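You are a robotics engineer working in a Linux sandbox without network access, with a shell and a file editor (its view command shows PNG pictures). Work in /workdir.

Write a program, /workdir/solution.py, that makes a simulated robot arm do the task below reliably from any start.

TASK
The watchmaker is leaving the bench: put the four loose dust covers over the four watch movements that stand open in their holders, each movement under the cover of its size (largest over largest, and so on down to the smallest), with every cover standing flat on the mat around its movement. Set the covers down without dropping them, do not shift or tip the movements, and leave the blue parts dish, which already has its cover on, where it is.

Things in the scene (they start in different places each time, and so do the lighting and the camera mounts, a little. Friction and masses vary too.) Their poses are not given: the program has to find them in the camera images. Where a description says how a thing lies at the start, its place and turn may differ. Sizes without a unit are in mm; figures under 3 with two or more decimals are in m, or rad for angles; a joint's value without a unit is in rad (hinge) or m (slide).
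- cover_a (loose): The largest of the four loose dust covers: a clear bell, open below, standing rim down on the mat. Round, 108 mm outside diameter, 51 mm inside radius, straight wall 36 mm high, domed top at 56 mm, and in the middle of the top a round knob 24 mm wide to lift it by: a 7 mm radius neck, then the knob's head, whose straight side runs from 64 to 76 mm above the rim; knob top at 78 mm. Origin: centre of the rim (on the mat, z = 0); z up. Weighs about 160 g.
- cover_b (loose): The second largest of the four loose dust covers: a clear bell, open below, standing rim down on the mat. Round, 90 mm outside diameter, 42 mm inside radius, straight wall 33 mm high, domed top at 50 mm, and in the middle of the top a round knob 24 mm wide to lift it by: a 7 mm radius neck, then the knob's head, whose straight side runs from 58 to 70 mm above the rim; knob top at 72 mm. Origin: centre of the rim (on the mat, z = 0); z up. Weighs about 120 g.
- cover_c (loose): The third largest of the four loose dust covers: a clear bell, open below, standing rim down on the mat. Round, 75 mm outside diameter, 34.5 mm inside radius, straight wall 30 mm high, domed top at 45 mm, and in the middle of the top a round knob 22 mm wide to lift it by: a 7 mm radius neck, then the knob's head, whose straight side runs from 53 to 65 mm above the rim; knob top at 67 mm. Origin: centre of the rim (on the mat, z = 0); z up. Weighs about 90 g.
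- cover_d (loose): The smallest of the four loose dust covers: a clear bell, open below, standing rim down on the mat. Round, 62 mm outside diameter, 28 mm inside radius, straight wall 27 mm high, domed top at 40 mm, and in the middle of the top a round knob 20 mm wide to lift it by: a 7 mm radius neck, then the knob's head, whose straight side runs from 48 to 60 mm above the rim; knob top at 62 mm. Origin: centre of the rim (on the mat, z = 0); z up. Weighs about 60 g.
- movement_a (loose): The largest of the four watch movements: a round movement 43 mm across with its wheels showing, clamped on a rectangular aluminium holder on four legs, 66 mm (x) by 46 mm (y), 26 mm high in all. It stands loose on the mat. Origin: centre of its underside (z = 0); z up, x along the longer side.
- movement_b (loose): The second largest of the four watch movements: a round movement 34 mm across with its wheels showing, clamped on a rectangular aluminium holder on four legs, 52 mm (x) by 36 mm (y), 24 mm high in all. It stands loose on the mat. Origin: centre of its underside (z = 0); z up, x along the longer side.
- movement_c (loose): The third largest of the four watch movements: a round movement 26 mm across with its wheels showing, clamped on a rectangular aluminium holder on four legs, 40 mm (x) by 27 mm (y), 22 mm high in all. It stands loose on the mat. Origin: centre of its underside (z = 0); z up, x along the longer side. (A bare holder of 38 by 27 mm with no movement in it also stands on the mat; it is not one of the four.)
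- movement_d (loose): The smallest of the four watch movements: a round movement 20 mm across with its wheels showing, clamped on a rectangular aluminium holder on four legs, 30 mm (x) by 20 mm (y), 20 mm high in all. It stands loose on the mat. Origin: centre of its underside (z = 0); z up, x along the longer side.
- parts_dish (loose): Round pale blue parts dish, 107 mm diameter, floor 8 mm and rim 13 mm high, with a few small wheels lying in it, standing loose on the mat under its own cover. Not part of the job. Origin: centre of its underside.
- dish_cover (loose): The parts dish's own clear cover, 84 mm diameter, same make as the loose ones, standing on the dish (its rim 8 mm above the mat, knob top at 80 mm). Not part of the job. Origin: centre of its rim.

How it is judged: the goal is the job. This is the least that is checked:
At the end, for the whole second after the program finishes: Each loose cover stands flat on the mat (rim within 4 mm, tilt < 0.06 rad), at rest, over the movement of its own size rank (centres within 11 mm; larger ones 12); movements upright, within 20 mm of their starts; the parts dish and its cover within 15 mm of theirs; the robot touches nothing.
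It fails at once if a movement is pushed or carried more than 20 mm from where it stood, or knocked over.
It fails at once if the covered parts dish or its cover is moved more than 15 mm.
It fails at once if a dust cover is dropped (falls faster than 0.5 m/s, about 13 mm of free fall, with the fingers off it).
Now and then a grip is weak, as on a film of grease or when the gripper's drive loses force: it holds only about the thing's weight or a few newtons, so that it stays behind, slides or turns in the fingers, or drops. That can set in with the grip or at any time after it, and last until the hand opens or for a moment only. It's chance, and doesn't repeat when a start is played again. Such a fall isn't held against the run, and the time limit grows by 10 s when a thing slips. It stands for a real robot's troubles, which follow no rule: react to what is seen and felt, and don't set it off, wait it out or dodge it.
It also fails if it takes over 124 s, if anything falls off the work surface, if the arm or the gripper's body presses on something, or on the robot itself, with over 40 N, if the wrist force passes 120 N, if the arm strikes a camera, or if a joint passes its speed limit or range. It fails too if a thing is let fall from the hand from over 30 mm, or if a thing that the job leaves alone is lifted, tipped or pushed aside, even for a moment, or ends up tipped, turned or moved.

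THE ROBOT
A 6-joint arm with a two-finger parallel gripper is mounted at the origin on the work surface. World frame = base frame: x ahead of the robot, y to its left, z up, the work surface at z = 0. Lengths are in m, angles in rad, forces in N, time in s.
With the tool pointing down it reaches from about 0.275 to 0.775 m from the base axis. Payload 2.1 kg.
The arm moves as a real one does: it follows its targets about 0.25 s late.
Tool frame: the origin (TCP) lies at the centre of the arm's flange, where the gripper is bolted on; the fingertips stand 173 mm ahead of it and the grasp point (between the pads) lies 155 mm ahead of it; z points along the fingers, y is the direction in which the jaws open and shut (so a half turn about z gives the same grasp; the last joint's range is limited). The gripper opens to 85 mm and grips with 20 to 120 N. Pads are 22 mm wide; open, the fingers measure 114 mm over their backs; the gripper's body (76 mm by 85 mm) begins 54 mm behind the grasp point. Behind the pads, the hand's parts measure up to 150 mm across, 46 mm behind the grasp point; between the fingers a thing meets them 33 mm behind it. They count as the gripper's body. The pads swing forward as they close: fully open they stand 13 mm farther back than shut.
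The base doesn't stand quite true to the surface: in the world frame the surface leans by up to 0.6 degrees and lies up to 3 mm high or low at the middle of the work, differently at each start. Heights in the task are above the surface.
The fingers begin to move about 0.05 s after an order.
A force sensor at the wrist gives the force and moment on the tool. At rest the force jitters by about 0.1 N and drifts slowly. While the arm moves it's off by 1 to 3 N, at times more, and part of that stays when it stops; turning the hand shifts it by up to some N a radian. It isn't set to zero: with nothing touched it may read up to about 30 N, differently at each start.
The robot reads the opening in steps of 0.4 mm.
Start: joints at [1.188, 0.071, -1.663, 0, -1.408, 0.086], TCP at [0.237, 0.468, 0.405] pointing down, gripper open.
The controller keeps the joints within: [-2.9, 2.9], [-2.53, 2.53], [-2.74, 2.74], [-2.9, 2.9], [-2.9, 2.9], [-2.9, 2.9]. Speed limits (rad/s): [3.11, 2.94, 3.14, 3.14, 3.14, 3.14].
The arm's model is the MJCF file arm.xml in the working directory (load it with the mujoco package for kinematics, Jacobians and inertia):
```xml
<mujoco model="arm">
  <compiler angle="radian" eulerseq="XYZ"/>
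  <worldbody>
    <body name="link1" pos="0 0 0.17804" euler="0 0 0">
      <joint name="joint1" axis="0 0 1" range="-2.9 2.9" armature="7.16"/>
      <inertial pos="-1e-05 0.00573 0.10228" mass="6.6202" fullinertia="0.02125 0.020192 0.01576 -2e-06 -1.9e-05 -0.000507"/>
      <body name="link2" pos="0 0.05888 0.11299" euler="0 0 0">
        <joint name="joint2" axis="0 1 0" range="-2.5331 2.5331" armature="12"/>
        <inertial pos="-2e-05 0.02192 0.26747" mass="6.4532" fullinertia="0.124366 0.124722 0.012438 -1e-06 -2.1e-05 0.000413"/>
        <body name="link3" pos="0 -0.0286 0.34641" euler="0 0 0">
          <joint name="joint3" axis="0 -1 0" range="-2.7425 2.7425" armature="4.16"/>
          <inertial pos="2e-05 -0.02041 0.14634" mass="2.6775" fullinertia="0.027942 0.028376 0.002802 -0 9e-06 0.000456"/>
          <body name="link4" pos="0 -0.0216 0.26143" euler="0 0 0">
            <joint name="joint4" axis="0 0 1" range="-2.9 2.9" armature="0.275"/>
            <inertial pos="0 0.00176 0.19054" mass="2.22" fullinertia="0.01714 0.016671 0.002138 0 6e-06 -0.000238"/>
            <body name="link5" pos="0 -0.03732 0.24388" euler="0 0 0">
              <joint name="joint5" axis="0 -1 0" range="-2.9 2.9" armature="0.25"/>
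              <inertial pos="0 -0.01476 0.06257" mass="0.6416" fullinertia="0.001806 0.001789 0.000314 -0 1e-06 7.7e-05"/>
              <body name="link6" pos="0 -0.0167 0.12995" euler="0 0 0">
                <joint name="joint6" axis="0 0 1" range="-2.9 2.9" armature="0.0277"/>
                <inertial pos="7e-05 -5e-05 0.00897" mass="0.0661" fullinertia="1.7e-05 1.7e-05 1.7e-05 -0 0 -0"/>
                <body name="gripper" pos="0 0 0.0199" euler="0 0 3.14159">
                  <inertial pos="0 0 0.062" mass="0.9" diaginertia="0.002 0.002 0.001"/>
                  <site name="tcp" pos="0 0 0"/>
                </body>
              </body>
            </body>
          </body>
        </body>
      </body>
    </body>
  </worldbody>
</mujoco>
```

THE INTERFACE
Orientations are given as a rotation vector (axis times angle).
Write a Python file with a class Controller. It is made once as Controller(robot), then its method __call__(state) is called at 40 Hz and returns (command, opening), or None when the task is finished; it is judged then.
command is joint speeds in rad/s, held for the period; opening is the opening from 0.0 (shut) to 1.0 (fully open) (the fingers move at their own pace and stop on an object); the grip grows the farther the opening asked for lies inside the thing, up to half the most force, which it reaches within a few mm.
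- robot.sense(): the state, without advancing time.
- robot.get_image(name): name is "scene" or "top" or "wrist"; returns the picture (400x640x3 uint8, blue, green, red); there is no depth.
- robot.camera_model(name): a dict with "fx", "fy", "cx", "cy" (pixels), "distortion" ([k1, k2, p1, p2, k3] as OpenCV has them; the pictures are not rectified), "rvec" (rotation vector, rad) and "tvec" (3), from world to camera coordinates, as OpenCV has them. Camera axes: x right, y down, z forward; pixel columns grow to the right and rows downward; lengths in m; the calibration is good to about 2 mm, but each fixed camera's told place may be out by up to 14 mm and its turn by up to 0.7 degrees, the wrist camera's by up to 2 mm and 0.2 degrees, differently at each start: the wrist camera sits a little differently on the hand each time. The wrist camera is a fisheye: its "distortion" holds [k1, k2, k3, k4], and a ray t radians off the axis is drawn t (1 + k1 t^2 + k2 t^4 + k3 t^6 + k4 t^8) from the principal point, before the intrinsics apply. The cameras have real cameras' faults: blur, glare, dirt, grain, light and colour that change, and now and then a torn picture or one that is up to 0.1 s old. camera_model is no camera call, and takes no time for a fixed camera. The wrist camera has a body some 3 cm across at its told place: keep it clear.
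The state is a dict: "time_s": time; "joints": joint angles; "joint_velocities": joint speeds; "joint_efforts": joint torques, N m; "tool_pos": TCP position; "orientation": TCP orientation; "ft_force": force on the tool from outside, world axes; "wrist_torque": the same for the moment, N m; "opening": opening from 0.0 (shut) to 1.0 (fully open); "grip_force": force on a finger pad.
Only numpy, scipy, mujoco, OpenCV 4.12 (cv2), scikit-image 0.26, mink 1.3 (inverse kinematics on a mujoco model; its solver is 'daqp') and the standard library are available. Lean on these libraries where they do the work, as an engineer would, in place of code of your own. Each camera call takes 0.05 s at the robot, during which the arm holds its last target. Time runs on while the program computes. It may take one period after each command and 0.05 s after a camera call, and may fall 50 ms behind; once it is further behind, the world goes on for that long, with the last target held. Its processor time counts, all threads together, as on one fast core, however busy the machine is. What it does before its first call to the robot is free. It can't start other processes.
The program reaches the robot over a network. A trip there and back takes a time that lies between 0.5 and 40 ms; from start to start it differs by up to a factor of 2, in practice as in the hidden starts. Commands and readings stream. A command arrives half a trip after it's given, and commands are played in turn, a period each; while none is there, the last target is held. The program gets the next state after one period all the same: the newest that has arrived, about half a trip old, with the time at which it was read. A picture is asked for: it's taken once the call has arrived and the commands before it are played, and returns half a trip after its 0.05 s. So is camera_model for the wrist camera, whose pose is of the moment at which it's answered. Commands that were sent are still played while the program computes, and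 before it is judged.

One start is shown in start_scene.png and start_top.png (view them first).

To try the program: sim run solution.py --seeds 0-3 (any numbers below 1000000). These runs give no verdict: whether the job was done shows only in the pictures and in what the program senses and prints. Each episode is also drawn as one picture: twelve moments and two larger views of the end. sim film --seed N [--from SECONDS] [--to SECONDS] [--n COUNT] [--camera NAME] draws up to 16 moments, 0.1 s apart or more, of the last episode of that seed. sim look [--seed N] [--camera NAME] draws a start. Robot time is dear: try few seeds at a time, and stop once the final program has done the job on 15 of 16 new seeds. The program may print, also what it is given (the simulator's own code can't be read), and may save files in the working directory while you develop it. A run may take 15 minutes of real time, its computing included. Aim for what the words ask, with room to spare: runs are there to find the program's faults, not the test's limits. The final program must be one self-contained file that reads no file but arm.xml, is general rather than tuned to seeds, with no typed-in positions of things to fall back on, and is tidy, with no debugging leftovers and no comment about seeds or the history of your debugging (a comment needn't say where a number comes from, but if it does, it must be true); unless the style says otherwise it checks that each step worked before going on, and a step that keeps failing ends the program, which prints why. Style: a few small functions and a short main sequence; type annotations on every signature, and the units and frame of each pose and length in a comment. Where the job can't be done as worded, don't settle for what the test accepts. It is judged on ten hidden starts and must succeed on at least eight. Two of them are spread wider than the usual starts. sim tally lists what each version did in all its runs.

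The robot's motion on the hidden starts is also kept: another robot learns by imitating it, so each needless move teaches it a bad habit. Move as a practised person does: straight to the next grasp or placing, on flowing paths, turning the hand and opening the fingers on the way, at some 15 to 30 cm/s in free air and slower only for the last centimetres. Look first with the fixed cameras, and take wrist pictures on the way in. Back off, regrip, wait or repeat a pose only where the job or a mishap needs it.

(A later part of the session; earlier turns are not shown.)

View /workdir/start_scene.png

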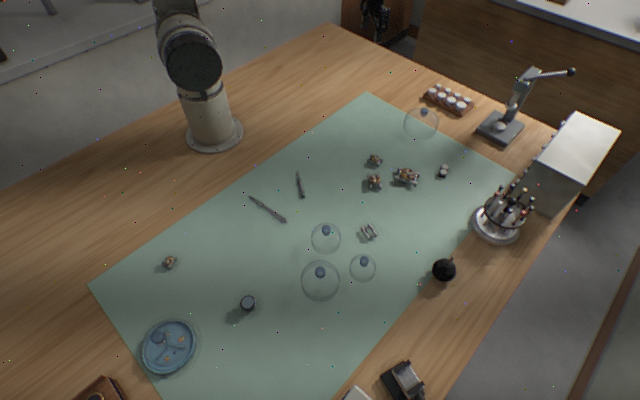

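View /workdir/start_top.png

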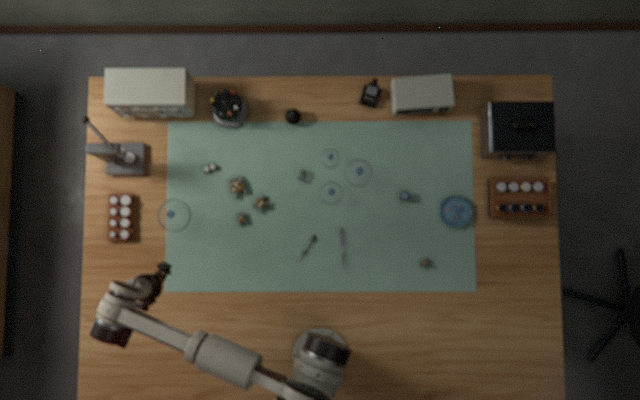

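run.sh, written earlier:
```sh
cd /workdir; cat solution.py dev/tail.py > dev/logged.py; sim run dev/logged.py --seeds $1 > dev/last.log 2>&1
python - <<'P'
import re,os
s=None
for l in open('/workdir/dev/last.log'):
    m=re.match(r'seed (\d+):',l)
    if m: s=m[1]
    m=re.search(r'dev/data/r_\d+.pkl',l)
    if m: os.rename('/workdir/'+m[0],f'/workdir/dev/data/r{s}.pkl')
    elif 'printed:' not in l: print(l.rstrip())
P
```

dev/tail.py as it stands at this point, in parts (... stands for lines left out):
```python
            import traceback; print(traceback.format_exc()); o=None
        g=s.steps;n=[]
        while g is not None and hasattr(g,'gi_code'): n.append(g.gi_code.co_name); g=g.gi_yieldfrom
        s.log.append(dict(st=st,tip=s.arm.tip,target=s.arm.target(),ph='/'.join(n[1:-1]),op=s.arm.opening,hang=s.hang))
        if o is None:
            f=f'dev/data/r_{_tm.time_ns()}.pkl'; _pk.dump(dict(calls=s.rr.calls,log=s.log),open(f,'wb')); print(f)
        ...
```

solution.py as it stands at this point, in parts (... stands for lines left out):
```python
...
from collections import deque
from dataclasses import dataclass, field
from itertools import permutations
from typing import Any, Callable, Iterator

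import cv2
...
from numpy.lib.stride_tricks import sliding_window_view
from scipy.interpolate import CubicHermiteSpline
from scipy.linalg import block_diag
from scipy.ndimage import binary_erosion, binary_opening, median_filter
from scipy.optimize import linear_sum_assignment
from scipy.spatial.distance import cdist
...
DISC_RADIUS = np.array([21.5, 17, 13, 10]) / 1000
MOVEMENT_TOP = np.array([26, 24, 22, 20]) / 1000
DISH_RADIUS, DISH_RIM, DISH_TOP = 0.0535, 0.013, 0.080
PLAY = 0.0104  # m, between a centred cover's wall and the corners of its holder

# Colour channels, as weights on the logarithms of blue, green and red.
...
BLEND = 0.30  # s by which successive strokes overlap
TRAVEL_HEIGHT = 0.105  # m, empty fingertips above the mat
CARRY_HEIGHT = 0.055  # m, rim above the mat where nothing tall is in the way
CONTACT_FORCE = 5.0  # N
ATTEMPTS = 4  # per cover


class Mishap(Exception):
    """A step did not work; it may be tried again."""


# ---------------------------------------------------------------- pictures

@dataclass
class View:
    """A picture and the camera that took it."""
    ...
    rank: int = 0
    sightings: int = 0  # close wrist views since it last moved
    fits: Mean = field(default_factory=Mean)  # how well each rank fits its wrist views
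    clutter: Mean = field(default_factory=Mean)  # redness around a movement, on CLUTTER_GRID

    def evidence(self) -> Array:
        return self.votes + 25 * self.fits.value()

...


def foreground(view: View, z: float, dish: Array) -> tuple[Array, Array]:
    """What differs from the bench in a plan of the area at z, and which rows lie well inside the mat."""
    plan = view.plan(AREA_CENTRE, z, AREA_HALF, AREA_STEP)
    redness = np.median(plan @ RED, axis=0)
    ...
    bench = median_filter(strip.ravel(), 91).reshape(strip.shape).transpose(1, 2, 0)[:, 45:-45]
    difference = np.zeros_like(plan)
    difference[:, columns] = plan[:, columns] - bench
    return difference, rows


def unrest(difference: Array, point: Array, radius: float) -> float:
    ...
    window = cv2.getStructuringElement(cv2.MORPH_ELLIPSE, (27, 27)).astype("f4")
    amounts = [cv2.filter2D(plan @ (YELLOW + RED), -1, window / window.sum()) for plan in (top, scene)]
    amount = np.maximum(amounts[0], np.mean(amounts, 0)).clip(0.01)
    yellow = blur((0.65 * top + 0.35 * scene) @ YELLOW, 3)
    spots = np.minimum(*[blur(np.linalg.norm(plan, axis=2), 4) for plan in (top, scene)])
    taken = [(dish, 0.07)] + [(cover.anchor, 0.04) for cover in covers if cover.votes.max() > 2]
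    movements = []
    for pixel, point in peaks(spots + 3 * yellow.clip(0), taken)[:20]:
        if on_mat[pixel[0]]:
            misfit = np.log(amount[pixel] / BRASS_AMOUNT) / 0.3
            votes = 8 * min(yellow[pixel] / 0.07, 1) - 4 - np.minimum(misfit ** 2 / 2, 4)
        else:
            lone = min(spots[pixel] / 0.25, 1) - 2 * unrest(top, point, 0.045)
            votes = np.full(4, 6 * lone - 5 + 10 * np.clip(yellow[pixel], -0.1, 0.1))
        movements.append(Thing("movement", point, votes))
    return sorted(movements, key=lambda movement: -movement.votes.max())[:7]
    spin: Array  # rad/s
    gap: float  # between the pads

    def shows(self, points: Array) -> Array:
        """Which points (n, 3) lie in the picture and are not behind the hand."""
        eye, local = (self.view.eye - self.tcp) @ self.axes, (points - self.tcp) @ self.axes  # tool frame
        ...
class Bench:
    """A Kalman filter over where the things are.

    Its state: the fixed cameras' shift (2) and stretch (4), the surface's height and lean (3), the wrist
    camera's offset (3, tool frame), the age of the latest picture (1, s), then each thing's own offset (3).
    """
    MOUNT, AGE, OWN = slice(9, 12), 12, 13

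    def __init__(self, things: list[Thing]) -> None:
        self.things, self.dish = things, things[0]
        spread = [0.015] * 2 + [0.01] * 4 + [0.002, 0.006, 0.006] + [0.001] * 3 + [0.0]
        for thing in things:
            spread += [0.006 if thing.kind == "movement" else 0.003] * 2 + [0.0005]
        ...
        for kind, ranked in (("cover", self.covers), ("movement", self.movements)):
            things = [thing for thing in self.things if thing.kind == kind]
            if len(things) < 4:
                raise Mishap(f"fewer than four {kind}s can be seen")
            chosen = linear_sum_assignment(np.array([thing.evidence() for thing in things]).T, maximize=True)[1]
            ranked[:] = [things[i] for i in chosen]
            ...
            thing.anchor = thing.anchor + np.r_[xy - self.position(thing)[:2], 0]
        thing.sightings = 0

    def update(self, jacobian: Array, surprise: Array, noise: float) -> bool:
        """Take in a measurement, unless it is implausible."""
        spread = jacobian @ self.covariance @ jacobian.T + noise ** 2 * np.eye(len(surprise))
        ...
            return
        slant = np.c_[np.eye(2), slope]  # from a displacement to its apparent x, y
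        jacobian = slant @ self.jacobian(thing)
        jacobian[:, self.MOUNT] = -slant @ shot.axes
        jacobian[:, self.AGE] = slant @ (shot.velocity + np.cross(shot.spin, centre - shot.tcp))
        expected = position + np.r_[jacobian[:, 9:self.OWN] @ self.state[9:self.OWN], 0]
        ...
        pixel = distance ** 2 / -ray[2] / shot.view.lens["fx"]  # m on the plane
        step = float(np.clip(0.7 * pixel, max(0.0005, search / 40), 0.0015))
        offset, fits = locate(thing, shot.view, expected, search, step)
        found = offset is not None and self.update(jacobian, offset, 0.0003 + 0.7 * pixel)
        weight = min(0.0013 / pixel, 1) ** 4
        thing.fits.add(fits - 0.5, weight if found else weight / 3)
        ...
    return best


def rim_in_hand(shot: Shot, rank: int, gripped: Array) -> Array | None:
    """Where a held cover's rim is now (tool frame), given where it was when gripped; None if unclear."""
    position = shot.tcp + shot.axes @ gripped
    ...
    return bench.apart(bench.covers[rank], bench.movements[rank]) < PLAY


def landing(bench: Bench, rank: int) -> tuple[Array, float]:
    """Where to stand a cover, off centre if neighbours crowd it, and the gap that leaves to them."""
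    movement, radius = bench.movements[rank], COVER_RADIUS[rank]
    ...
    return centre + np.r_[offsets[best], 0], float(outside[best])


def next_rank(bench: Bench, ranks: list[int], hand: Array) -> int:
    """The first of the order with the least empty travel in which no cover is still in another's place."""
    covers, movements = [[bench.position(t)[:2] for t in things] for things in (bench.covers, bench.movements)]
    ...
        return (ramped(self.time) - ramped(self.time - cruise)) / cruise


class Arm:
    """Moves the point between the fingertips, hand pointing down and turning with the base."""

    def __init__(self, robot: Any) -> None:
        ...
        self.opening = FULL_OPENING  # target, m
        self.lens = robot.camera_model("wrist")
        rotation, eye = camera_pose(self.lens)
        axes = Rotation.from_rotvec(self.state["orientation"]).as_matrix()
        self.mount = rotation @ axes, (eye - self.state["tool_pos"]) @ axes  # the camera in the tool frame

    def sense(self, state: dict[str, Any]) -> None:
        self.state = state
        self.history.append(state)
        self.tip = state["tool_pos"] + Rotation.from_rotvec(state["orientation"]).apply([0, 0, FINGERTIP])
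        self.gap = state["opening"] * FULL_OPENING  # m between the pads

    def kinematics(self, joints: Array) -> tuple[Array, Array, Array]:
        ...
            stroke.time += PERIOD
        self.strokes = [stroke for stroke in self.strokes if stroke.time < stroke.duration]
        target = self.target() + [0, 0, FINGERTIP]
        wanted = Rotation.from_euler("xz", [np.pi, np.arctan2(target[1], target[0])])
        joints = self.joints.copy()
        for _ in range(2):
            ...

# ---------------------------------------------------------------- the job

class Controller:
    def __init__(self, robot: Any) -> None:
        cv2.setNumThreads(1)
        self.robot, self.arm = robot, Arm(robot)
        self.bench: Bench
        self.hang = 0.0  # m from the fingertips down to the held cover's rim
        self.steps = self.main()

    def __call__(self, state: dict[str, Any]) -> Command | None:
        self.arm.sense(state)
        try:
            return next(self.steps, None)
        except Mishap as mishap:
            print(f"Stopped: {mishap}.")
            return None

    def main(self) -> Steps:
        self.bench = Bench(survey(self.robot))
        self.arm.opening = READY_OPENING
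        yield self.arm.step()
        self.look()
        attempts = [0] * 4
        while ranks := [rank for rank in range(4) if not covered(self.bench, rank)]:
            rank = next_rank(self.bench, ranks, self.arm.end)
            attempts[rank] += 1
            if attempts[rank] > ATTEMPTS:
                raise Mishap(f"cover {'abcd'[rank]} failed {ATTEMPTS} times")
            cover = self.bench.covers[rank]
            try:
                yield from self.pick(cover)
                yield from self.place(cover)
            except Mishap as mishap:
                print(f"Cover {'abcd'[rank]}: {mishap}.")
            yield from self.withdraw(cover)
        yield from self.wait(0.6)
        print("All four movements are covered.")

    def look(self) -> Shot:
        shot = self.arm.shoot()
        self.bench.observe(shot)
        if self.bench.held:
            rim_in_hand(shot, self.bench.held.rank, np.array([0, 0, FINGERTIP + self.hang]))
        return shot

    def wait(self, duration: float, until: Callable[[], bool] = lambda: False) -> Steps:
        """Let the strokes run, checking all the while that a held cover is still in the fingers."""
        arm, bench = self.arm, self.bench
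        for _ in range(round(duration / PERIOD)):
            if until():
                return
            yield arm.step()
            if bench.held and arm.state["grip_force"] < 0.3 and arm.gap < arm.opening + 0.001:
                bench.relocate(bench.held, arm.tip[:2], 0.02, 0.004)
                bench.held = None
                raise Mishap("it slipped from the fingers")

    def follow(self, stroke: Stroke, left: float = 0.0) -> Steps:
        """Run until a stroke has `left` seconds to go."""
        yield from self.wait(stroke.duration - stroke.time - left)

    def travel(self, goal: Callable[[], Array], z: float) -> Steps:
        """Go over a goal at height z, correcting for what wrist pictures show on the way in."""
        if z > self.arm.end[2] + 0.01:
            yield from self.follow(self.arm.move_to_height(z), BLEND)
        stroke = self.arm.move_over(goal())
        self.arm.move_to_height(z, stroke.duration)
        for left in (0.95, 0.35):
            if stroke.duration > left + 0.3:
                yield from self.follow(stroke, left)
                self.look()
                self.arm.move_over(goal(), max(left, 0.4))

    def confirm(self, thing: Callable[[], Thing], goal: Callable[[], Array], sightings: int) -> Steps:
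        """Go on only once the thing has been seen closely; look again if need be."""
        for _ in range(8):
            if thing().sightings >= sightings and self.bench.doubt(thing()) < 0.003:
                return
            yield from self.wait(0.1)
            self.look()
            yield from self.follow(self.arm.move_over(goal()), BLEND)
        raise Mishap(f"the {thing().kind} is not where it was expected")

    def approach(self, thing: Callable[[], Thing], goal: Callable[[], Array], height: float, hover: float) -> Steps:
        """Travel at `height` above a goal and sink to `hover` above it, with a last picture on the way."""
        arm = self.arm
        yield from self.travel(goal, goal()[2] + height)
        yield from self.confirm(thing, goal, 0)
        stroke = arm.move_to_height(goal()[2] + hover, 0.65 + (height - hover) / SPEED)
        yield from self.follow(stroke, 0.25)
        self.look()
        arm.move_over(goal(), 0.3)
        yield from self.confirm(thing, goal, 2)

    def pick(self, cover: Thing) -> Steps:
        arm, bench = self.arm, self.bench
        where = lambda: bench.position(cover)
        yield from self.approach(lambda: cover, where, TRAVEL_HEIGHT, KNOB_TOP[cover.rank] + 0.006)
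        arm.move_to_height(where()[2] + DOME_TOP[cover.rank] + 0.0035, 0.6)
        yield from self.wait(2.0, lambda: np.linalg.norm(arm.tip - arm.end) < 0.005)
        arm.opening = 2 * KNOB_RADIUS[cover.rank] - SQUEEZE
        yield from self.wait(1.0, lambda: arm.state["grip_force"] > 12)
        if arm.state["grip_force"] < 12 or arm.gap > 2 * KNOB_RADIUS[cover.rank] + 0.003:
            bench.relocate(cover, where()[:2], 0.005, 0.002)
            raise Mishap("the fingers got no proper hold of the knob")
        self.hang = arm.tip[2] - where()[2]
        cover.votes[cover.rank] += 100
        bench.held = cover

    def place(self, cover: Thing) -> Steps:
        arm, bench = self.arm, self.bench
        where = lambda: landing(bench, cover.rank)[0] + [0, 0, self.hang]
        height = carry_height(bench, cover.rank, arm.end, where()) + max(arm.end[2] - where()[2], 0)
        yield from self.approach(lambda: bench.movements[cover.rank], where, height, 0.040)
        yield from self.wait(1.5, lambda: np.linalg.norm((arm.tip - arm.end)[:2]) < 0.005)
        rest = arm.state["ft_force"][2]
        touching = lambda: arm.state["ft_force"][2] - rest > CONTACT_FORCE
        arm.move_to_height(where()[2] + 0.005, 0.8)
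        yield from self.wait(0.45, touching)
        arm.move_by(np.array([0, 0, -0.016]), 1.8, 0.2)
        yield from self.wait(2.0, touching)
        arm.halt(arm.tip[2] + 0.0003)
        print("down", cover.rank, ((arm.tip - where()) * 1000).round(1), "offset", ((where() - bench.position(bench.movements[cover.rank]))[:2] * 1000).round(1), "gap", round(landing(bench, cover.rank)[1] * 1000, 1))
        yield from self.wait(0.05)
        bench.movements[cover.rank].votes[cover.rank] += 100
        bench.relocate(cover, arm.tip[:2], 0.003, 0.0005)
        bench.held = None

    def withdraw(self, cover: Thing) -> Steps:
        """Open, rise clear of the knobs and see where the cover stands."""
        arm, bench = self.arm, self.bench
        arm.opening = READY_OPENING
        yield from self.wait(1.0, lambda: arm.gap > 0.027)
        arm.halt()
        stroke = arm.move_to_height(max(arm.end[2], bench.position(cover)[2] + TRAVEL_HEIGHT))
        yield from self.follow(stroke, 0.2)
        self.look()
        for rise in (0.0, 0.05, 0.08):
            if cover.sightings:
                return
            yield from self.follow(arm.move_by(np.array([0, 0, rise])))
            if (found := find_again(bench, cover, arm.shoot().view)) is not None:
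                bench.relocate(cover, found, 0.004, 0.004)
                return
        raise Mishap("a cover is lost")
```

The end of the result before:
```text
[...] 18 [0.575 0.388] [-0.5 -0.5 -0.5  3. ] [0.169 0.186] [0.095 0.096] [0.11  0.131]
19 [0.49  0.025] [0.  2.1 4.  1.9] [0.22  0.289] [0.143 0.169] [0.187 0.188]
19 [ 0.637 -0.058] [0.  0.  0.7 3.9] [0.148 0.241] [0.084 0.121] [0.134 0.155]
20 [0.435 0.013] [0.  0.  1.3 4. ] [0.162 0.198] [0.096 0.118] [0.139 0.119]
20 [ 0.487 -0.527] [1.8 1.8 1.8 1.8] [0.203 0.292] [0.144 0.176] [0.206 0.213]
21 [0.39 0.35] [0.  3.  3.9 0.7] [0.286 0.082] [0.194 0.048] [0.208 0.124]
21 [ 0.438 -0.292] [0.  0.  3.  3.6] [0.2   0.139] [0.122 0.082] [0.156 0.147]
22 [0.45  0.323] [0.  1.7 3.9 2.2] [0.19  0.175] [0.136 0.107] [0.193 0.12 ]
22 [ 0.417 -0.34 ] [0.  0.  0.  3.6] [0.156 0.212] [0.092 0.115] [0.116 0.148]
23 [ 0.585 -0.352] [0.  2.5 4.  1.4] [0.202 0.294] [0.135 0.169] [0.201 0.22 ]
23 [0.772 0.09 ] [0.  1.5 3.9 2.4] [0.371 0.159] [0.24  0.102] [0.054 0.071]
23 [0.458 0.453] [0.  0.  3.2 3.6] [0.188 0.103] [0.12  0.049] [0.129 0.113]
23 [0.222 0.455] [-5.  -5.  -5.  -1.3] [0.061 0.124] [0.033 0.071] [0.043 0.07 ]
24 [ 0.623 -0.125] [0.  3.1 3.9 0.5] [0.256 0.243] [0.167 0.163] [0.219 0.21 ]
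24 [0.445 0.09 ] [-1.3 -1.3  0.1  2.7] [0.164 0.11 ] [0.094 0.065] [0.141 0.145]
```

```bash
cd /workdir; python - <<'E'
s=open('solution.py').read()
def rep(a,b):
    global s
    assert a in s,a
    s=s.replace(a,b)
def between(a,b,new):
    global s
    i=s.index(a);j=s.index(b,i) if b else len(s);s=s[:i]+new+s[j:]
# survey
rep('and which rows lie well inside the mat."""','and which pixels lie well inside the mat."""')
rep("    return difference, rows\n","    return difference, rows[:, None] & binary_erosion(columns, iterations=7)\n")
rep("on_mat[pixel[0]]","on_mat[pixel]")
rep("    yellow = blur((0.65 * top + 0.35 * scene) @ YELLOW, 3)\n","    yellow = (0.65 * top + 0.35 * scene) @ YELLOW\n    brass = maximum_filter(blur(yellow, 1.5), 9) / 0.14\n")
rep("3 * yellow.clip(0)","3 * blur(yellow, 3).clip(0)")
rep("8 * min(yellow[pixel] / 0.07, 1) - 4","8 * min(brass[pixel], 1) - 4")
rep("6 * lone - 5 + 10 * np.clip(yellow[pixel], -0.1, 0.1))","6 * lone - 6 + 2 * min(brass[pixel], 1))")
rep("binary_erosion, binary_opening, median_filter","binary_erosion, maximum_filter, median_filter")
# mount turn
rep('''    Its state: the fixed cameras' shift (2) and stretch (4), the surface's height and lean (3), the wrist
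    camera's offset (3, tool frame), the age of the latest picture (1, s), then each thing's own offset (3).
    """
    MOUNT, AGE, OWN = slice(9, 12), 12, 13''','''    Its state: the fixed cameras' shift (2) and stretch (4), the surface's height and lean (3), the wrist
    camera's shift (3) and turn (3) in the tool frame, the latest picture's age (1), each thing's offset (3).
    """
    MOUNT, AGE, OWN = slice(9, 15), 15, 16''')
rep("[0.001] * 3 + [0.0]","[0.001] * 3 + [0.002] * 3 + [0.0]")
rep("jacobian[:, self.MOUNT] = -slant @ shot.axes","jacobian[:, self.MOUNT] = shot.mount_effect(centre)")
rep('''    def shows(self''','''    def mount_effect(self, point: Array) -> Array:
        """How a point's apparent x, y depend on the camera's shift and turn on the hand (tool frame)."""
        ray = point - self.view.eye
        return -np.c_[np.eye(2), ray[:2] / -ray[2]] @ np.c_[self.axes, np.cross(self.axes.T, ray).T]

    def shows(self''')
rep("0.0003 + 0.7 * pixel","0.0003 + 0.7 * pixel * np.sqrt(1 + slope @ slope)")
between("def rim_in_hand(","# ------",'''def rim_in_hand(bench: Bench, shot: Shot, gripped: Array) -> Array | None:
    """The held cover's rim centre in the tool frame, given where it was when gripped; None if unclear."""
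    rank, position = bench.held.rank, shot.tcp + shot.axes @ gripped
    seen = []
    for shape, channel, contrast in ((knob_shape(rank), BLUE + DARK / 3, 0.02), (glass_shape(rank), DARK, 0.006)):
        (fit,), (offset,) = match_outlines(shot.view, position, [shape], channel, contrast, 0.013, 0.0006)
        if fit < 0.42:
            return None
        effect = np.zeros((2, len(bench.state)))  # of the state on the apparent x, y in the tool frame
        effect[:, bench.MOUNT] = shot.axes[:2, :2].T @ shot.mount_effect(position + [0, 0, shape[:, 1].mean()])
        seen.append(offset @ shot.axes[:2, :2] - effect @ bench.state)
    bench.update(effect[1:], seen[1][1:], 0.0006)  # the pads centre the cover, which calibrates the camera
    eye = (shot.view.eye - shot.tcp) @ shot.axes  # tool frame
    knob_slope, rim_slope = eye[0] / (gripped[2] - eye[2] - np.array([KNOB_TOP[rank] - 0.008, 0]))
    slide = seen[0][0] / knob_slope if seen[0][0] > 0.002 else 0.0
    swing = seen[1][0] - slide * rim_slope
    swing = swing if abs(swing) > 0.003 else 0.0
    print("hand", rank, (np.array(seen) * 1000).round(1).ravel(), slide, swing)
    return gripped + [swing, 0, slide + abs(swing) * COVER_RADIUS[rank] / KNOB_TOP[rank]]


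''')
rep("PLAY = 0.0104  # m, between a centred cover's wall and the corners of its holder",
"""HOLDER_HALF = np.array([[33, 23], [26, 18], [20, 13.5], [15, 10]]) / 1000  # length and width
WALL_THICKNESS = 0.003
TOLERANCE = 0.011  # m between the centres of a cover and its movement""")
rep("< PLAY\n","< TOLERANCE - 0.001\n")
rep('''    def evidence(''','''    bumps: list[Array] = field(default_factory=list)  # x, y where its cover's rim met something

    def evidence(''')
rep("on CLUTTER_GRID\n\n    bumps","on CLUTTER_GRID\n    bumps")
between("def landing(","def next_rank(",'''def surroundings(movement: Thing) -> tuple[Array, Array]:
    """The corners of a movement's holder, and points on other things near it: x, y from its centre."""
    redness = movement.clutter.value() + np.zeros(CLUTTER_GRID.shape[:2])
    radius, half = COVER_RADIUS[movement.rank], HOLDER_HALF[movement.rank]
    turns = Rotation.from_euler("z", np.arange(0, 180, 5), degrees=True).as_matrix()[:, :2, :2]
    reach = np.linalg.norm(CLUTTER_GRID, axis=2)
    near = reach < radius
    turn = turns[np.argmax((np.abs(CLUTTER_GRID[near] @ turns) < half).all(2) @ redness[near])]
    levels = (128 + 800 * redness).clip(0, 255).astype("u1")
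    background = cv2.medianBlur(np.where(reach < radius - 0.008, np.uint8(128), levels), 31)
    clutter = blur(levels.astype("f4") - background, 0.7) > 800 * 0.035
    corners = (half * [[1, 1], [1, -1], [-1, 1], [-1, -1]]) @ turn.T
    return corners, CLUTTER_GRID[clutter & (reach > radius - 0.008) & (reach < radius + 0.016)]


def landing(bench: Bench, rank: int) -> tuple[Array, float]:
    """Where to stand a cover, off centre if neighbours crowd it, and the gap that leaves to them."""
    movement, radius = bench.movements[rank], COVER_RADIUS[rank]
    centre = bench.position(movement)
    corners, clutter = surroundings(movement)
    discs = [(bench.position(bench.dish)[:2], DISH_RADIUS)] + [(centre[:2] + point, 0.0) for point in clutter]
    discs += [(bump, 0.0) for bump in movement.bumps if np.linalg.norm(bump - centre[:2]) > radius - 0.010]
    for other in set(range(4)) - {rank}:
        discs.append((bench.position(bench.covers[other])[:2], COVER_RADIUS[other]))
        if not covered(bench, other):  # its cover is still to come, and can give way too
            discs.append((bench.position(bench.movements[other])[:2], COVER_RADIUS[other] - 0.005))
    points, sizes = map(np.array, zip(*discs))
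    offsets = 0.0005 * (np.indices((37, 37)).reshape(2, -1).T - 18)
    distance = np.linalg.norm(offsets, axis=1)
    outside = (cdist(centre[:2] + offsets, points) - sizes).min(1) - radius
    inside = np.minimum(radius - WALL_THICKNESS - cdist(offsets, corners).max(1), TOLERANCE + 0.001 - distance)
    best = np.argmax(np.minimum(outside, inside).clip(max=0.006) - 0.02 * distance - (distance > 0.009))
    return centre + np.r_[offsets[best], 0], float(outside[best])


''')
between("    def halt(","    def step(",'''    def halt(self) -> None:
        """Drop the strokes under way, and take back any target that lies below the fingertips."""
        self.end, self.strokes = self.target(), []
        self.move_to_height(max(self.end[2], self.tip[2] + 0.0003), 2 * PERIOD)

''')
rep('''        self.tip = state["tool_pos"] + Rotation.from_rotvec(state["orientation"]).apply([0, 0, FINGERTIP])
''','''        self.axes = Rotation.from_rotvec(state["orientation"]).as_matrix()
        self.tip = state["tool_pos"] + FINGERTIP * self.axes[:, 2]
        self.wrench = np.r_[state["ft_force"], state["wrist_torque"]]
''')
rep('''        axes = Rotation.from_rotvec(self.state["orientation"]).as_matrix()
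        self.mount = rotation @ axes, (eye - self.state["tool_pos"]) @ axes  #''','''        self.mount = rotation @ self.axes, (eye - self.state["tool_pos"]) @ self.axes  #''')
rep('''    """A step did not work; it may be tried again."""
''','''    """A step did not work; it may be tried again."""


class Stuck(Exception):
    """The job cannot go on."""
''')
rep('raise Mishap(f"fewer','raise Stuck(f"fewer')
rep("ATTEMPTS = 4","ATTEMPTS = 6")
between("class Controller:",None,'''class Controller:
    def __init__(self, robot: Any) -> None:
        cv2.setNumThreads(1)
        self.robot, self.arm = robot, Arm(robot)
        self.bench: Bench
        self.gripped = self.rim = np.zeros(3)  # the held cover's rim centre (tool frame): as gripped, and now
        self.steps = self.main()

    def __call__(self, state: dict[str, Any]) -> Command | None:
        self.arm.sense(state)
        try:
            return next(self.steps, None)
        except Stuck as reason:
            print(f"Stopped: {reason}.")
            return None

    def main(self) -> Steps:
        self.bench = Bench(survey(self.robot))
        self.look()
        attempts = [0] * 4
        while ranks := [rank for rank in range(4) if not covered(self.bench, rank)]:
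            cover = self.bench.covers[next_rank(self.bench, ranks, self.arm.end)]
            attempts[cover.rank] += 1
            if attempts[cover.rank] > ATTEMPTS:
                raise Stuck(f"{cover} failed {ATTEMPTS} times")
            try:
                yield from self.pick(cover)
                yield from self.place(cover)
            except Mishap as mishap:
                print(f"Mishap with {cover}: {mishap}.")
            yield from self.withdraw(cover)
        yield from self.wait(0.5)
        print("All four movements are covered.")

    def look(self) -> None:
        """Take a wrist picture; update the things on the bench and the cover in the hand."""
        shot = self.arm.shoot()
        if self.bench.held and (rim := rim_in_hand(self.bench, shot, self.gripped)) is not None:
            self.rim = rim
        self.bench.observe(shot)

    def wait(self, duration: float, until: Callable[[], bool] = lambda: False) -> Steps:
        """Let the strokes run, checking all the while that a held cover is still in the fingers."""
        arm, bench = self.arm, self.bench
        for _ in range(round(duration / PERIOD)):
            if until():
                return
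            yield arm.step()
            if bench.held and arm.state["grip_force"] < 0.3 and arm.gap < arm.opening + 0.001:
                arm.halt()
                bench.lose_held(arm.tip[:2])
                raise Mishap("it slipped from the fingers")

    def follow(self, stroke: Stroke, left: float = 0.0) -> Steps:
        """Run until a stroke has `left` seconds to go."""
        yield from self.wait(stroke.duration - stroke.time - left)

    def travel(self, goal: Callable[[], Array], z: float) -> Steps:
        """Go over a goal at height z, correcting for what wrist pictures show on the way in."""
        if z > self.arm.end[2] + 0.01:
            yield from self.follow(self.arm.move_to_height(z), BLEND)
        stroke = self.arm.move_over(goal())
        self.arm.move_to_height(z, stroke.duration)
        for left in (0.95, BLEND):
            if stroke.duration > left + 0.3:
                yield from self.follow(stroke, left)
                self.look()
                self.arm.move_over(goal(), max(left, 0.4))

    def confirm(self, thing: Callable[[], Thing], goal: Callable[[], Array], doubt: float, sightings: int) -> Steps:
        """Go on only once the thing has been seen well enough; look again if need be."""
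        for _ in range(6):
            if thing().sightings >= sightings and self.bench.doubt(thing()) < doubt:
                return
            yield from self.wait(0.1)
            self.look()
            yield from self.follow(self.arm.move_over(goal()), BLEND)
        raise Mishap(f"{thing()} is not where it was expected")

    def approach(self, thing: Callable[[], Thing], goal: Callable[[], Array], height: float, hover: float) -> Steps:
        """Travel at `height` above a goal and sink to `hover` above it, with a last picture on the way."""
        arm = self.arm
        yield from self.travel(goal, goal()[2] + height)
        yield from self.confirm(thing, goal, 0.008, 0)
        stroke = arm.move_to_height(goal()[2] + hover, 0.65 + (height - hover) / SPEED)
        yield from self.follow(stroke, 0.25)
        self.look()
        arm.move_over(goal(), 0.3)
        yield from self.confirm(thing, goal, 0.003, 2)

    def descend(self, z: float, duration: float, creep: float) -> Generator[Command, None, Array | None]:
        """Sink to z, then slowly `creep` further, until something is felt; returns that force and moment."""
        arm = self.arm
        yield from self.wait(1.5, lambda: np.linalg.norm((arm.tip - arm.end)[:2]) < 0.006)
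        rest = arm.wrench
        felt = lambda: arm.wrench[2] - rest[2] > CONTACT_FORCE
        arm.move_to_height(z, duration)
        yield from self.wait(duration - 0.35, felt)
        arm.move_by(np.array([0, 0, -creep]), 0.2 + creep / CREEP_SPEED, 0.2)
        yield from self.wait(3.0, lambda: felt() or np.linalg.norm(arm.tip - arm.end) < 0.004)
        if not felt():
            return None
        arm.halt()
        yield from self.wait(0.05)
        return arm.wrench - rest

    def pick(self, cover: Thing) -> Steps:
        arm, bench = self.arm, self.bench
        where = lambda: bench.position(cover)
        arm.opening = READY_OPENING
        yield from self.approach(lambda: cover, where, TRAVEL_HEIGHT, KNOB_TOP[cover.rank] + 0.008)
        touch = yield from self.descend(where()[2] + DOME_TOP[cover.rank] + 0.0035, 0.6, 0.0)
        if touch is not None and arm.tip[2] > where()[2] + KNOB_TOP[cover.rank] - 0.004:
            bench.relocate(cover, where()[:2], 0.008, 0.004)
            raise Mishap("the fingers met something on the way down")
        arm.opening = 2 * KNOB_RADIUS[cover.rank] - SQUEEZE
        yield from self.wait(1.0, lambda: arm.state["grip_force"] > FIRM_GRIP)
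        if arm.state["grip_force"] < FIRM_GRIP or arm.gap > 2 * KNOB_RADIUS[cover.rank] + 0.003:
            bench.relocate(cover, where()[:2], 0.005, 0.002)
            raise Mishap("the fingers got no firm hold of the knob")
        self.gripped = self.rim = np.array([0, 0, FINGERTIP + arm.tip[2] - where()[2]])
        cover.votes[cover.rank] += 100
        bench.held = cover

    def tip_over(self, point: Array) -> Array:
        """Where the fingertips are when the held cover's rim is at a point."""
        return point - tool_down(point).apply(self.rim - [0, 0, FINGERTIP])

    def place(self, cover: Thing) -> Steps:
        arm, bench, rank = self.arm, self.bench, cover.rank
        movement = lambda: bench.movements[rank]
        where = lambda: self.tip_over(landing(bench, rank)[0])
        for _ in range(4):
            try:
                height = carry_height(bench, rank, arm.end, where())
                yield from self.approach(movement, where, height, 0.040)
            except Mishap as mishap:
                if not bench.held:
                    raise
                trouble = str(mishap)
                bench.relocate(movement(), bench.position(movement())[:2], 0.010, 0.001)
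                continue
            touch = yield from self.descend(where()[2] + 0.005, 0.8, 0.020)
            print("down", rank, ((arm.tip - where()) * 1000).round(1), "offset", ((where() - bench.position(movement()))[:2] * 1000).round(1), "gap", round(landing(bench, rank)[1] * 1000, 1), touch is None)
            if arm.tip[2] > where()[2] + SEATED:
                self.look()  # it may have slid down in the fingers
            rim = arm.state["tool_pos"] + arm.axes @ self.rim
            if arm.tip[2] < where()[2] + SEATED or touch is None:
                movement().votes[rank] += 100
                bench.relocate(cover, rim[:2], 0.002, 0.0005)
                bench.held = None
                return
            trouble = "its rim meets something above the mat"
            print(f"Mishap with {cover}: {trouble}.")
            movement().bumps.append(rim[:2] + (COVER_RADIUS[rank] - 0.002) * bump_direction(touch, self.rim[2]))
            bench.relocate(movement(), bench.position(movement())[:2], 0.003, 0.001)
        raise Stuck(f"{cover} cannot be set down: {trouble}")

    def withdraw(self, cover: Thing) -> Steps:
        """Open, rise clear of the knobs and see where the cover stands."""
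        arm, bench = self.arm, self.bench
        arm.opening = READY_OPENING
        yield from self.wait(1.0, lambda: arm.gap > 2 * KNOB_RADIUS[cover.rank] + 0.002)
        stroke = arm.move_to_height(max(arm.end[2], bench.position(cover)[2] + TRAVEL_HEIGHT))
        yield from self.follow(stroke, 0.15)
        self.look()
        for rise in (0.0, 0.05, 0.08):
            if cover.sightings or cover not in bench.covers:
                return
            yield from self.follow(arm.move_by(np.array([0, 0, rise])))
            if (found := find_again(bench, cover, arm.shoot().view)) is not None:
                bench.relocate(cover, found, 0.004, 0.004)
                return
        raise Stuck(f"{cover} is lost")
''')
rep('''    def evidence(self''','''    def __str__(self) -> str:
        return f"{self.kind} {'abcd'[self.rank]}"

    def evidence(self''')
rep('''    def update(self''','''    def lose_held(self, xy: Array) -> None:
        """Note that the held cover fell near xy, where it may have struck a movement."""
        cover, self.held = self.held, None
        self.relocate(cover, xy, 0.015, 0.004)
        for movement in self.movements:
            if self.apart(cover, movement) < 0.12:
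                self.relocate(movement, self.position(movement)[:2], 0.004, 0.0005)

    def update(self''')
rep('''class Arm:
''','''def tool_down(point: Array) -> Rotation:
    """The hand's orientation over a point: fingers down, camera on the side away from the base."""
    return Rotation.from_euler("xz", [np.pi, np.arctan2(point[1], point[0])])


def bump_direction(wrench: Array, depth: float) -> Array:
    """Unit x, y from the tool's axis to a contact `depth` below the TCP, from its force and moment."""
    lever = np.array([-depth * wrench[0] - wrench[4], wrench[3] - depth * wrench[1]])
    return lever / max(np.linalg.norm(lever), 1e-9)


class Arm:
''')
rep('Rotation.from_euler("xz", [np.pi, np.arctan2(target[1], target[0])])','tool_down(target)')
rep("CONTACT_FORCE = 5.0  # N","CREEP_SPEED = 0.010  # m/s, feeling for the mat\nCONTACT_FORCE = 5.0  # N\nFIRM_GRIP = 12.0  # N\nSEATED = 0.004  # m: a rim that stops higher than this is not on the mat")
rep("Any, Callable, Iterator","Any, Callable, Generator, Iterator")
open('solution.py','w').write(s)
t=open('dev/tail.py').read().replace("hang=s.hang","hang=s.rim[2]-.173");open('dev/tail.py','w').write(t)
E
python dev/g.py | cut -c1-200 | sed -E 's/^([0-9]+ [0-9.]+) (\[[^]]*\] ){3}/\1 /'; bash dev/run.sh 6,17,20,22
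```

```text
1 0.83 [4.  4.  4.  3.9] [4.  2.4 2.4 3.5] [ 0.  -0.8 -1.3]
2 0.84 [4.  3.9 3.8 3.5] [2.3 2.1 4.5 2.1] [-3.  -4.2 -4.7]
3 0.9 [4.  4.  3.1 3.5] [1.9 1.9 2.2 2.2] [ 0.8 -3.4 -3.9]
4 0.7 [4.  4.  4.  3.7] [2.3 2.3 3.  5.6] [-2.8 -3.6 -3.7]
5 0.82 [4.  4.  4.  3.9] [3.1 2.9 5.2 2.9] [-1.9 -2.4 -3.8]
6 0.61 [4.  4.  3.9 3.6] [2.5 2.3 2.3 2.5] [ 0.9 -0.2 -2.1]
7 0.82 [4.  3.9 3.9 3.4] [3.8 2.3 2.3 5.7] [-3.7 -3.8 -3.9]
8 0.77 [4.  4.  3.9 3.9] [3.7 2.2 2.2 3.7] [-1.6 -2.8 -5.1]
9 0.66 [4.  3.9 3.7 3.3] [3.7 0.9 0.9 6. ] [-2.7 -3.  -3.9]
10 0.81 [4.  4.  4.  3.5] [2.7 2.5 2.7 2.5] [ 0.  -3.  -3.1]
11 0.83 [4.  4.  4.  3.5] [2.8 2.5 2.5 5.6] [-2.1 -2.7 -4.5]
12 0.67 [4.  4.  3.9 3.9] [4.9 2.  3.5 2. ] [-0.9 -3.5 -3.6]
13 0.96 [4.  3.9 3.9 3.9] [1.7 1.7 3.  3. ] [-3.  -3.6 -4.2]
14 0.93 [4.  4.  4.  3.9] [2.2 2.2 3.5 4.1] [-0.2 -2.6 -3.2]
15 0.9 [4.  4.  4.  3.8] [2.1 2.1 3.  3.9] [-0.1 -0.6 -1. ]
16 0.68 [4.  3.9 3.8 3.8] [1.9 5.7 1.9 2.9] [-1.8 -3.5 -3.5]
17 0.84 [4.  4.  4.  1.7] [4.  1.6 1.6 3.4] [-1.7 -3.  -3.2]
18 0.59 [4.  3.9 3.8 3.1] [2.5 2.1 2.1 5.9] [-3.1 -3.3 -4.3]
19 0.94 [4.  4.  4.  3.9] [3.  3.1 3.  5.1] [-1.2 -3.8 -3.8]
20 0.9 [4.  4.  4.  1.8] [2.7 2.5 1.8 1.8] [-0.5 -4.  -4.5]
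21 0.89 [3.9 3.9 3.8 3.6] [3.3 2.8 2.8 3.9] [-0.6 -3.8 -4.5]
22 0.9 [4.  4.  3.9 3.6] [2.  2.  3.7 4. ] [-0.3 -2.  -2.1]
23 0.94 [4.  4.  4.  3.6] [2.3 2.4 2.3 1.9] [ 1.6 -2.5 -3.8]
24 0.74 [4.  4.  3.9 3.6] [2.3 2.3 2.4 3.6] [ 0.  -2.6 -3.5]
seed 6: ran (35.54 s, 0.17 s of it while the program computed)
  peaks (forces smoothed over 0.04 s; joint_speed as a share of its limit): {'wrist_N': 21.06, 'joint_speed': 0.26}
    hand 3 [-0.9  0.9 -2.2  0.4] 0.0 0.0
    hand 3 [-0.9  0.6  1.4  1.1] 0.0 0.0
    hand 3 [-0.1 -0.4  1.4  0.5] 0.0 0.0
    down 3 [ 0.2 -0.1 -0.6] offset [0. 0.] gap 143.2 False
    hand 2 [ 0.  -0.1 -0.7  0.6] 0.0 0.0
    hand 2 [ 0.3 -0.4 -1.1  0.5] 0.0 0.0
    hand 2 [-0.2 -0.5 -1.2  0.4] 0.0 0.0
    down 2 [ 0.2 -0.1  0.8] offset [0. 0.] gap 15.3 False
    hand 0 [-0.2 -1.1 -0.9  0.6] 0.0 0.0
    hand 0 [ 0.   2.8 -1.4  0.3] 0.0 0.0
    hand 0 [ 0.7  2.7 -0.6  0.2] 0.0 0.0
    down 0 [0.2 0.1 1.1] offset [0. 0.] gap 136.5 False
    hand 1 [-0.8 -0.6 -1.6 -0.2] 0.0 0.0
    hand 1 [-0.7 -1.1 -1.2 -0. ] 0.0 0.0
    down 1 [0.2 0.1 0.7] offset [0. 0.] gap 132.7 False
    All four movements are covered.
seed 17: ran (33.03 s, 0.3 s of it while the program computed)
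  peaks (forces smoothed over 0.04 s; joint_speed as a share of its limit): {'wrist_N': 18.53, 'joint_speed': 0.26}
    hand 2 [-2.6 -0.3 -0.6  0.5] 0.0 0.0
    down 2 [ 0.2  0.1 -1.2] offset [0. 0.] gap 15.3 False
    hand 0 [-0.8 -0.2 -1.6  0.3] 0.0 0.0
    hand 0 [-0.4 -0.5 -1.2  0.1] 0.0 0.0
    hand 0 [-0.2 -0.6 -1.2  0. ] 0.0 0.0
    down 0 [ 0.2 -0.1 -0.6] offset [0. 0.] gap 60.0 False
    hand 1 [-0.3 -0.5 -1.  -0.1] 0.0 0.0
    hand 1 [ 1.4 -1.5 -0.2  0.1] 0.0 0.0
    hand 1 [ 1.3 -1.7  0.  -0. ] 0.0 0.0
    down 1 [ 0.2 -0.1  5.2] offset [0. 0.] gap 47.8 False
    hand 1 [ 1.3 -1.7  0.3 -0.4] 0.0 0.0
    Mishap with cover b: its rim meets something above the mat.
    hand 1 [ 1.3 -1.5  0.  -0.1] 0.0 0.0
    hand 1 [ 1.4 -1.5  0.  -0. ] 0.0 0.0
    down 1 [ 0.1 -0.3  5.2] offset [-1.5 -6. ] gap 4.7 False
    hand 1 [ 1.5 -1.7  0.1 -0.6] 0.0 0.0
    Mishap with cover b: its rim meets something above the mat.
    hand 1 [ 1.3 -1.5 -0.1  0.1] 0.0 0.0
    hand 1 [ 1.5 -1.5  0.1 -0. ] 0.0 0.0
    down 1 [ 0.1 -0.1  5.2] offset [-4. -8.] gap 1.3 False
    hand 1 [ 1.2 -1.4  0.1 -0.5] 0.0 0.0
    Mishap with cover b: its rim meets something above the mat.
    hand 1 [ 1.2 -1.4  0.1 -0. ] 0.0 0.0
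    hand 1 [ 1.4 -1.5  0.1 -0.1] 0.0 0.0
    down 1 [ 0.1 -0.   5.2] offset [-7.  -5.5] gap -1.0 False
    hand 1 [ 1.3 -1.4  0.2 -0.4] 0.0 0.0
    Mishap with cover b: its rim meets something above the mat.
    Stopped: cover b cannot be set down: its rim meets something above the mat.
seed 20: ran (34.41 s, 0.22 s of it while the program computed)
  peaks (forces smoothed over 0.04 s; joint_speed as a share of its limit): {'wrist_N': 24.28, 'joint_speed': 0.31}
    hand 0 [-0.7  3.3 -1.3  1.2] 0.0 0.0
    down 0 [ 0.4 -0.1  0.5] offset [0. 0.] gap 42.7 False
    hand 2 [-0.5 -0.1 -0.4  0.1] 0.0 0.0
    hand 2 [-0.7 -0.9  0.6  0.4] 0.0 0.0
    hand 2 [-0.9 -0.3 -0.8  0.2] 0.0 0.0
    down 2 [ 0.2 -0.3  0.8] offset [0.  8.5] gap -1.5 False
    hand 3 [ 1.3  4.5 -0.6  0.2] 0.0 0.0
    hand 3 [ 0.2 -1.1 -0.3  0. ] 0.0 0.0
    hand 3 [-0.5 -0.2 -0.9  0.1] 0.0 0.0
    down 3 [ 0.4  0.1 -0.2] offset [0. 0.] gap 45.0 False
    hand 1 [-0.6 -0.4 -0.9  0.3] 0.0 0.0
    hand 1 [-0.7 -0.4 -1.   0.1] 0.0 0.0
    down 1 [0.3 0.3 0.2] offset [0. 0.] gap 154.8 False
    All four movements are covered.
seed 22: ran (33.51 s, 0.19 s of it while the program computed)
  peaks (forces smoothed over 0.04 s; joint_speed as a share of its limit): {'wrist_N': 20.89, 'joint_speed': 0.24}
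    hand 2 [ 2.9  4.5 -1.2  1.1] 0.004777792644771102 -0.0032242145967521308
    hand 2 [-0.6  0.  -1.5  0.7] 0.0 0.0
    down 2 [0.2 0.1 0.6] offset [0. 0.] gap 31.5 False
    hand 0 [-0.5 -0.7 -1.2 -0.2] 0.0 0.0
    hand 0 [-1.  -0.7 -1.4 -0.4] 0.0 0.0
    hand 0 [-1.2 -0.5 -1.5  0.1] 0.0 0.0
    down 0 [ 0.4 -0.2  7.7] offset [ 6.  -4.5] gap 4.5 False
    hand 0 [-1.2 -0.6 -5.9  0.1] 0.0 -0.005867413867621039
    hand 1 [-0.3 -0.6 -1.   0.2] 0.0 0.0
    hand 1 [-0.2 -0.7 -0.8  0.2] 0.0 0.0
    down 1 [ 0.2 -0.   0.3] offset [0. 0.] gap 48.5 False
    hand 3 [-0.6 -0.7 -1.5 -0.1] 0.0 0.0
    hand 3 [-0.5 -0.9 -1.5 -0.1] 0.0 0.0
    hand 3 [-0.7 -0.9 -2.   0.3] 0.0 0.0
    down 3 [ 0.1 -0.1 -1.5] offset [-5. -5.] gap 4.9 False
    All four movements are covered.
seed 6 drawn, picture: /workdir/pics/film_34_6.png
seed 17 drawn, picture: /workdir/pics/film_34_17.png
seed 20 drawn, picture: /workdir/pics/film_34_20.png
seed 22 drawn, picture: /workdir/pics/film_34_22.png
4 run
```

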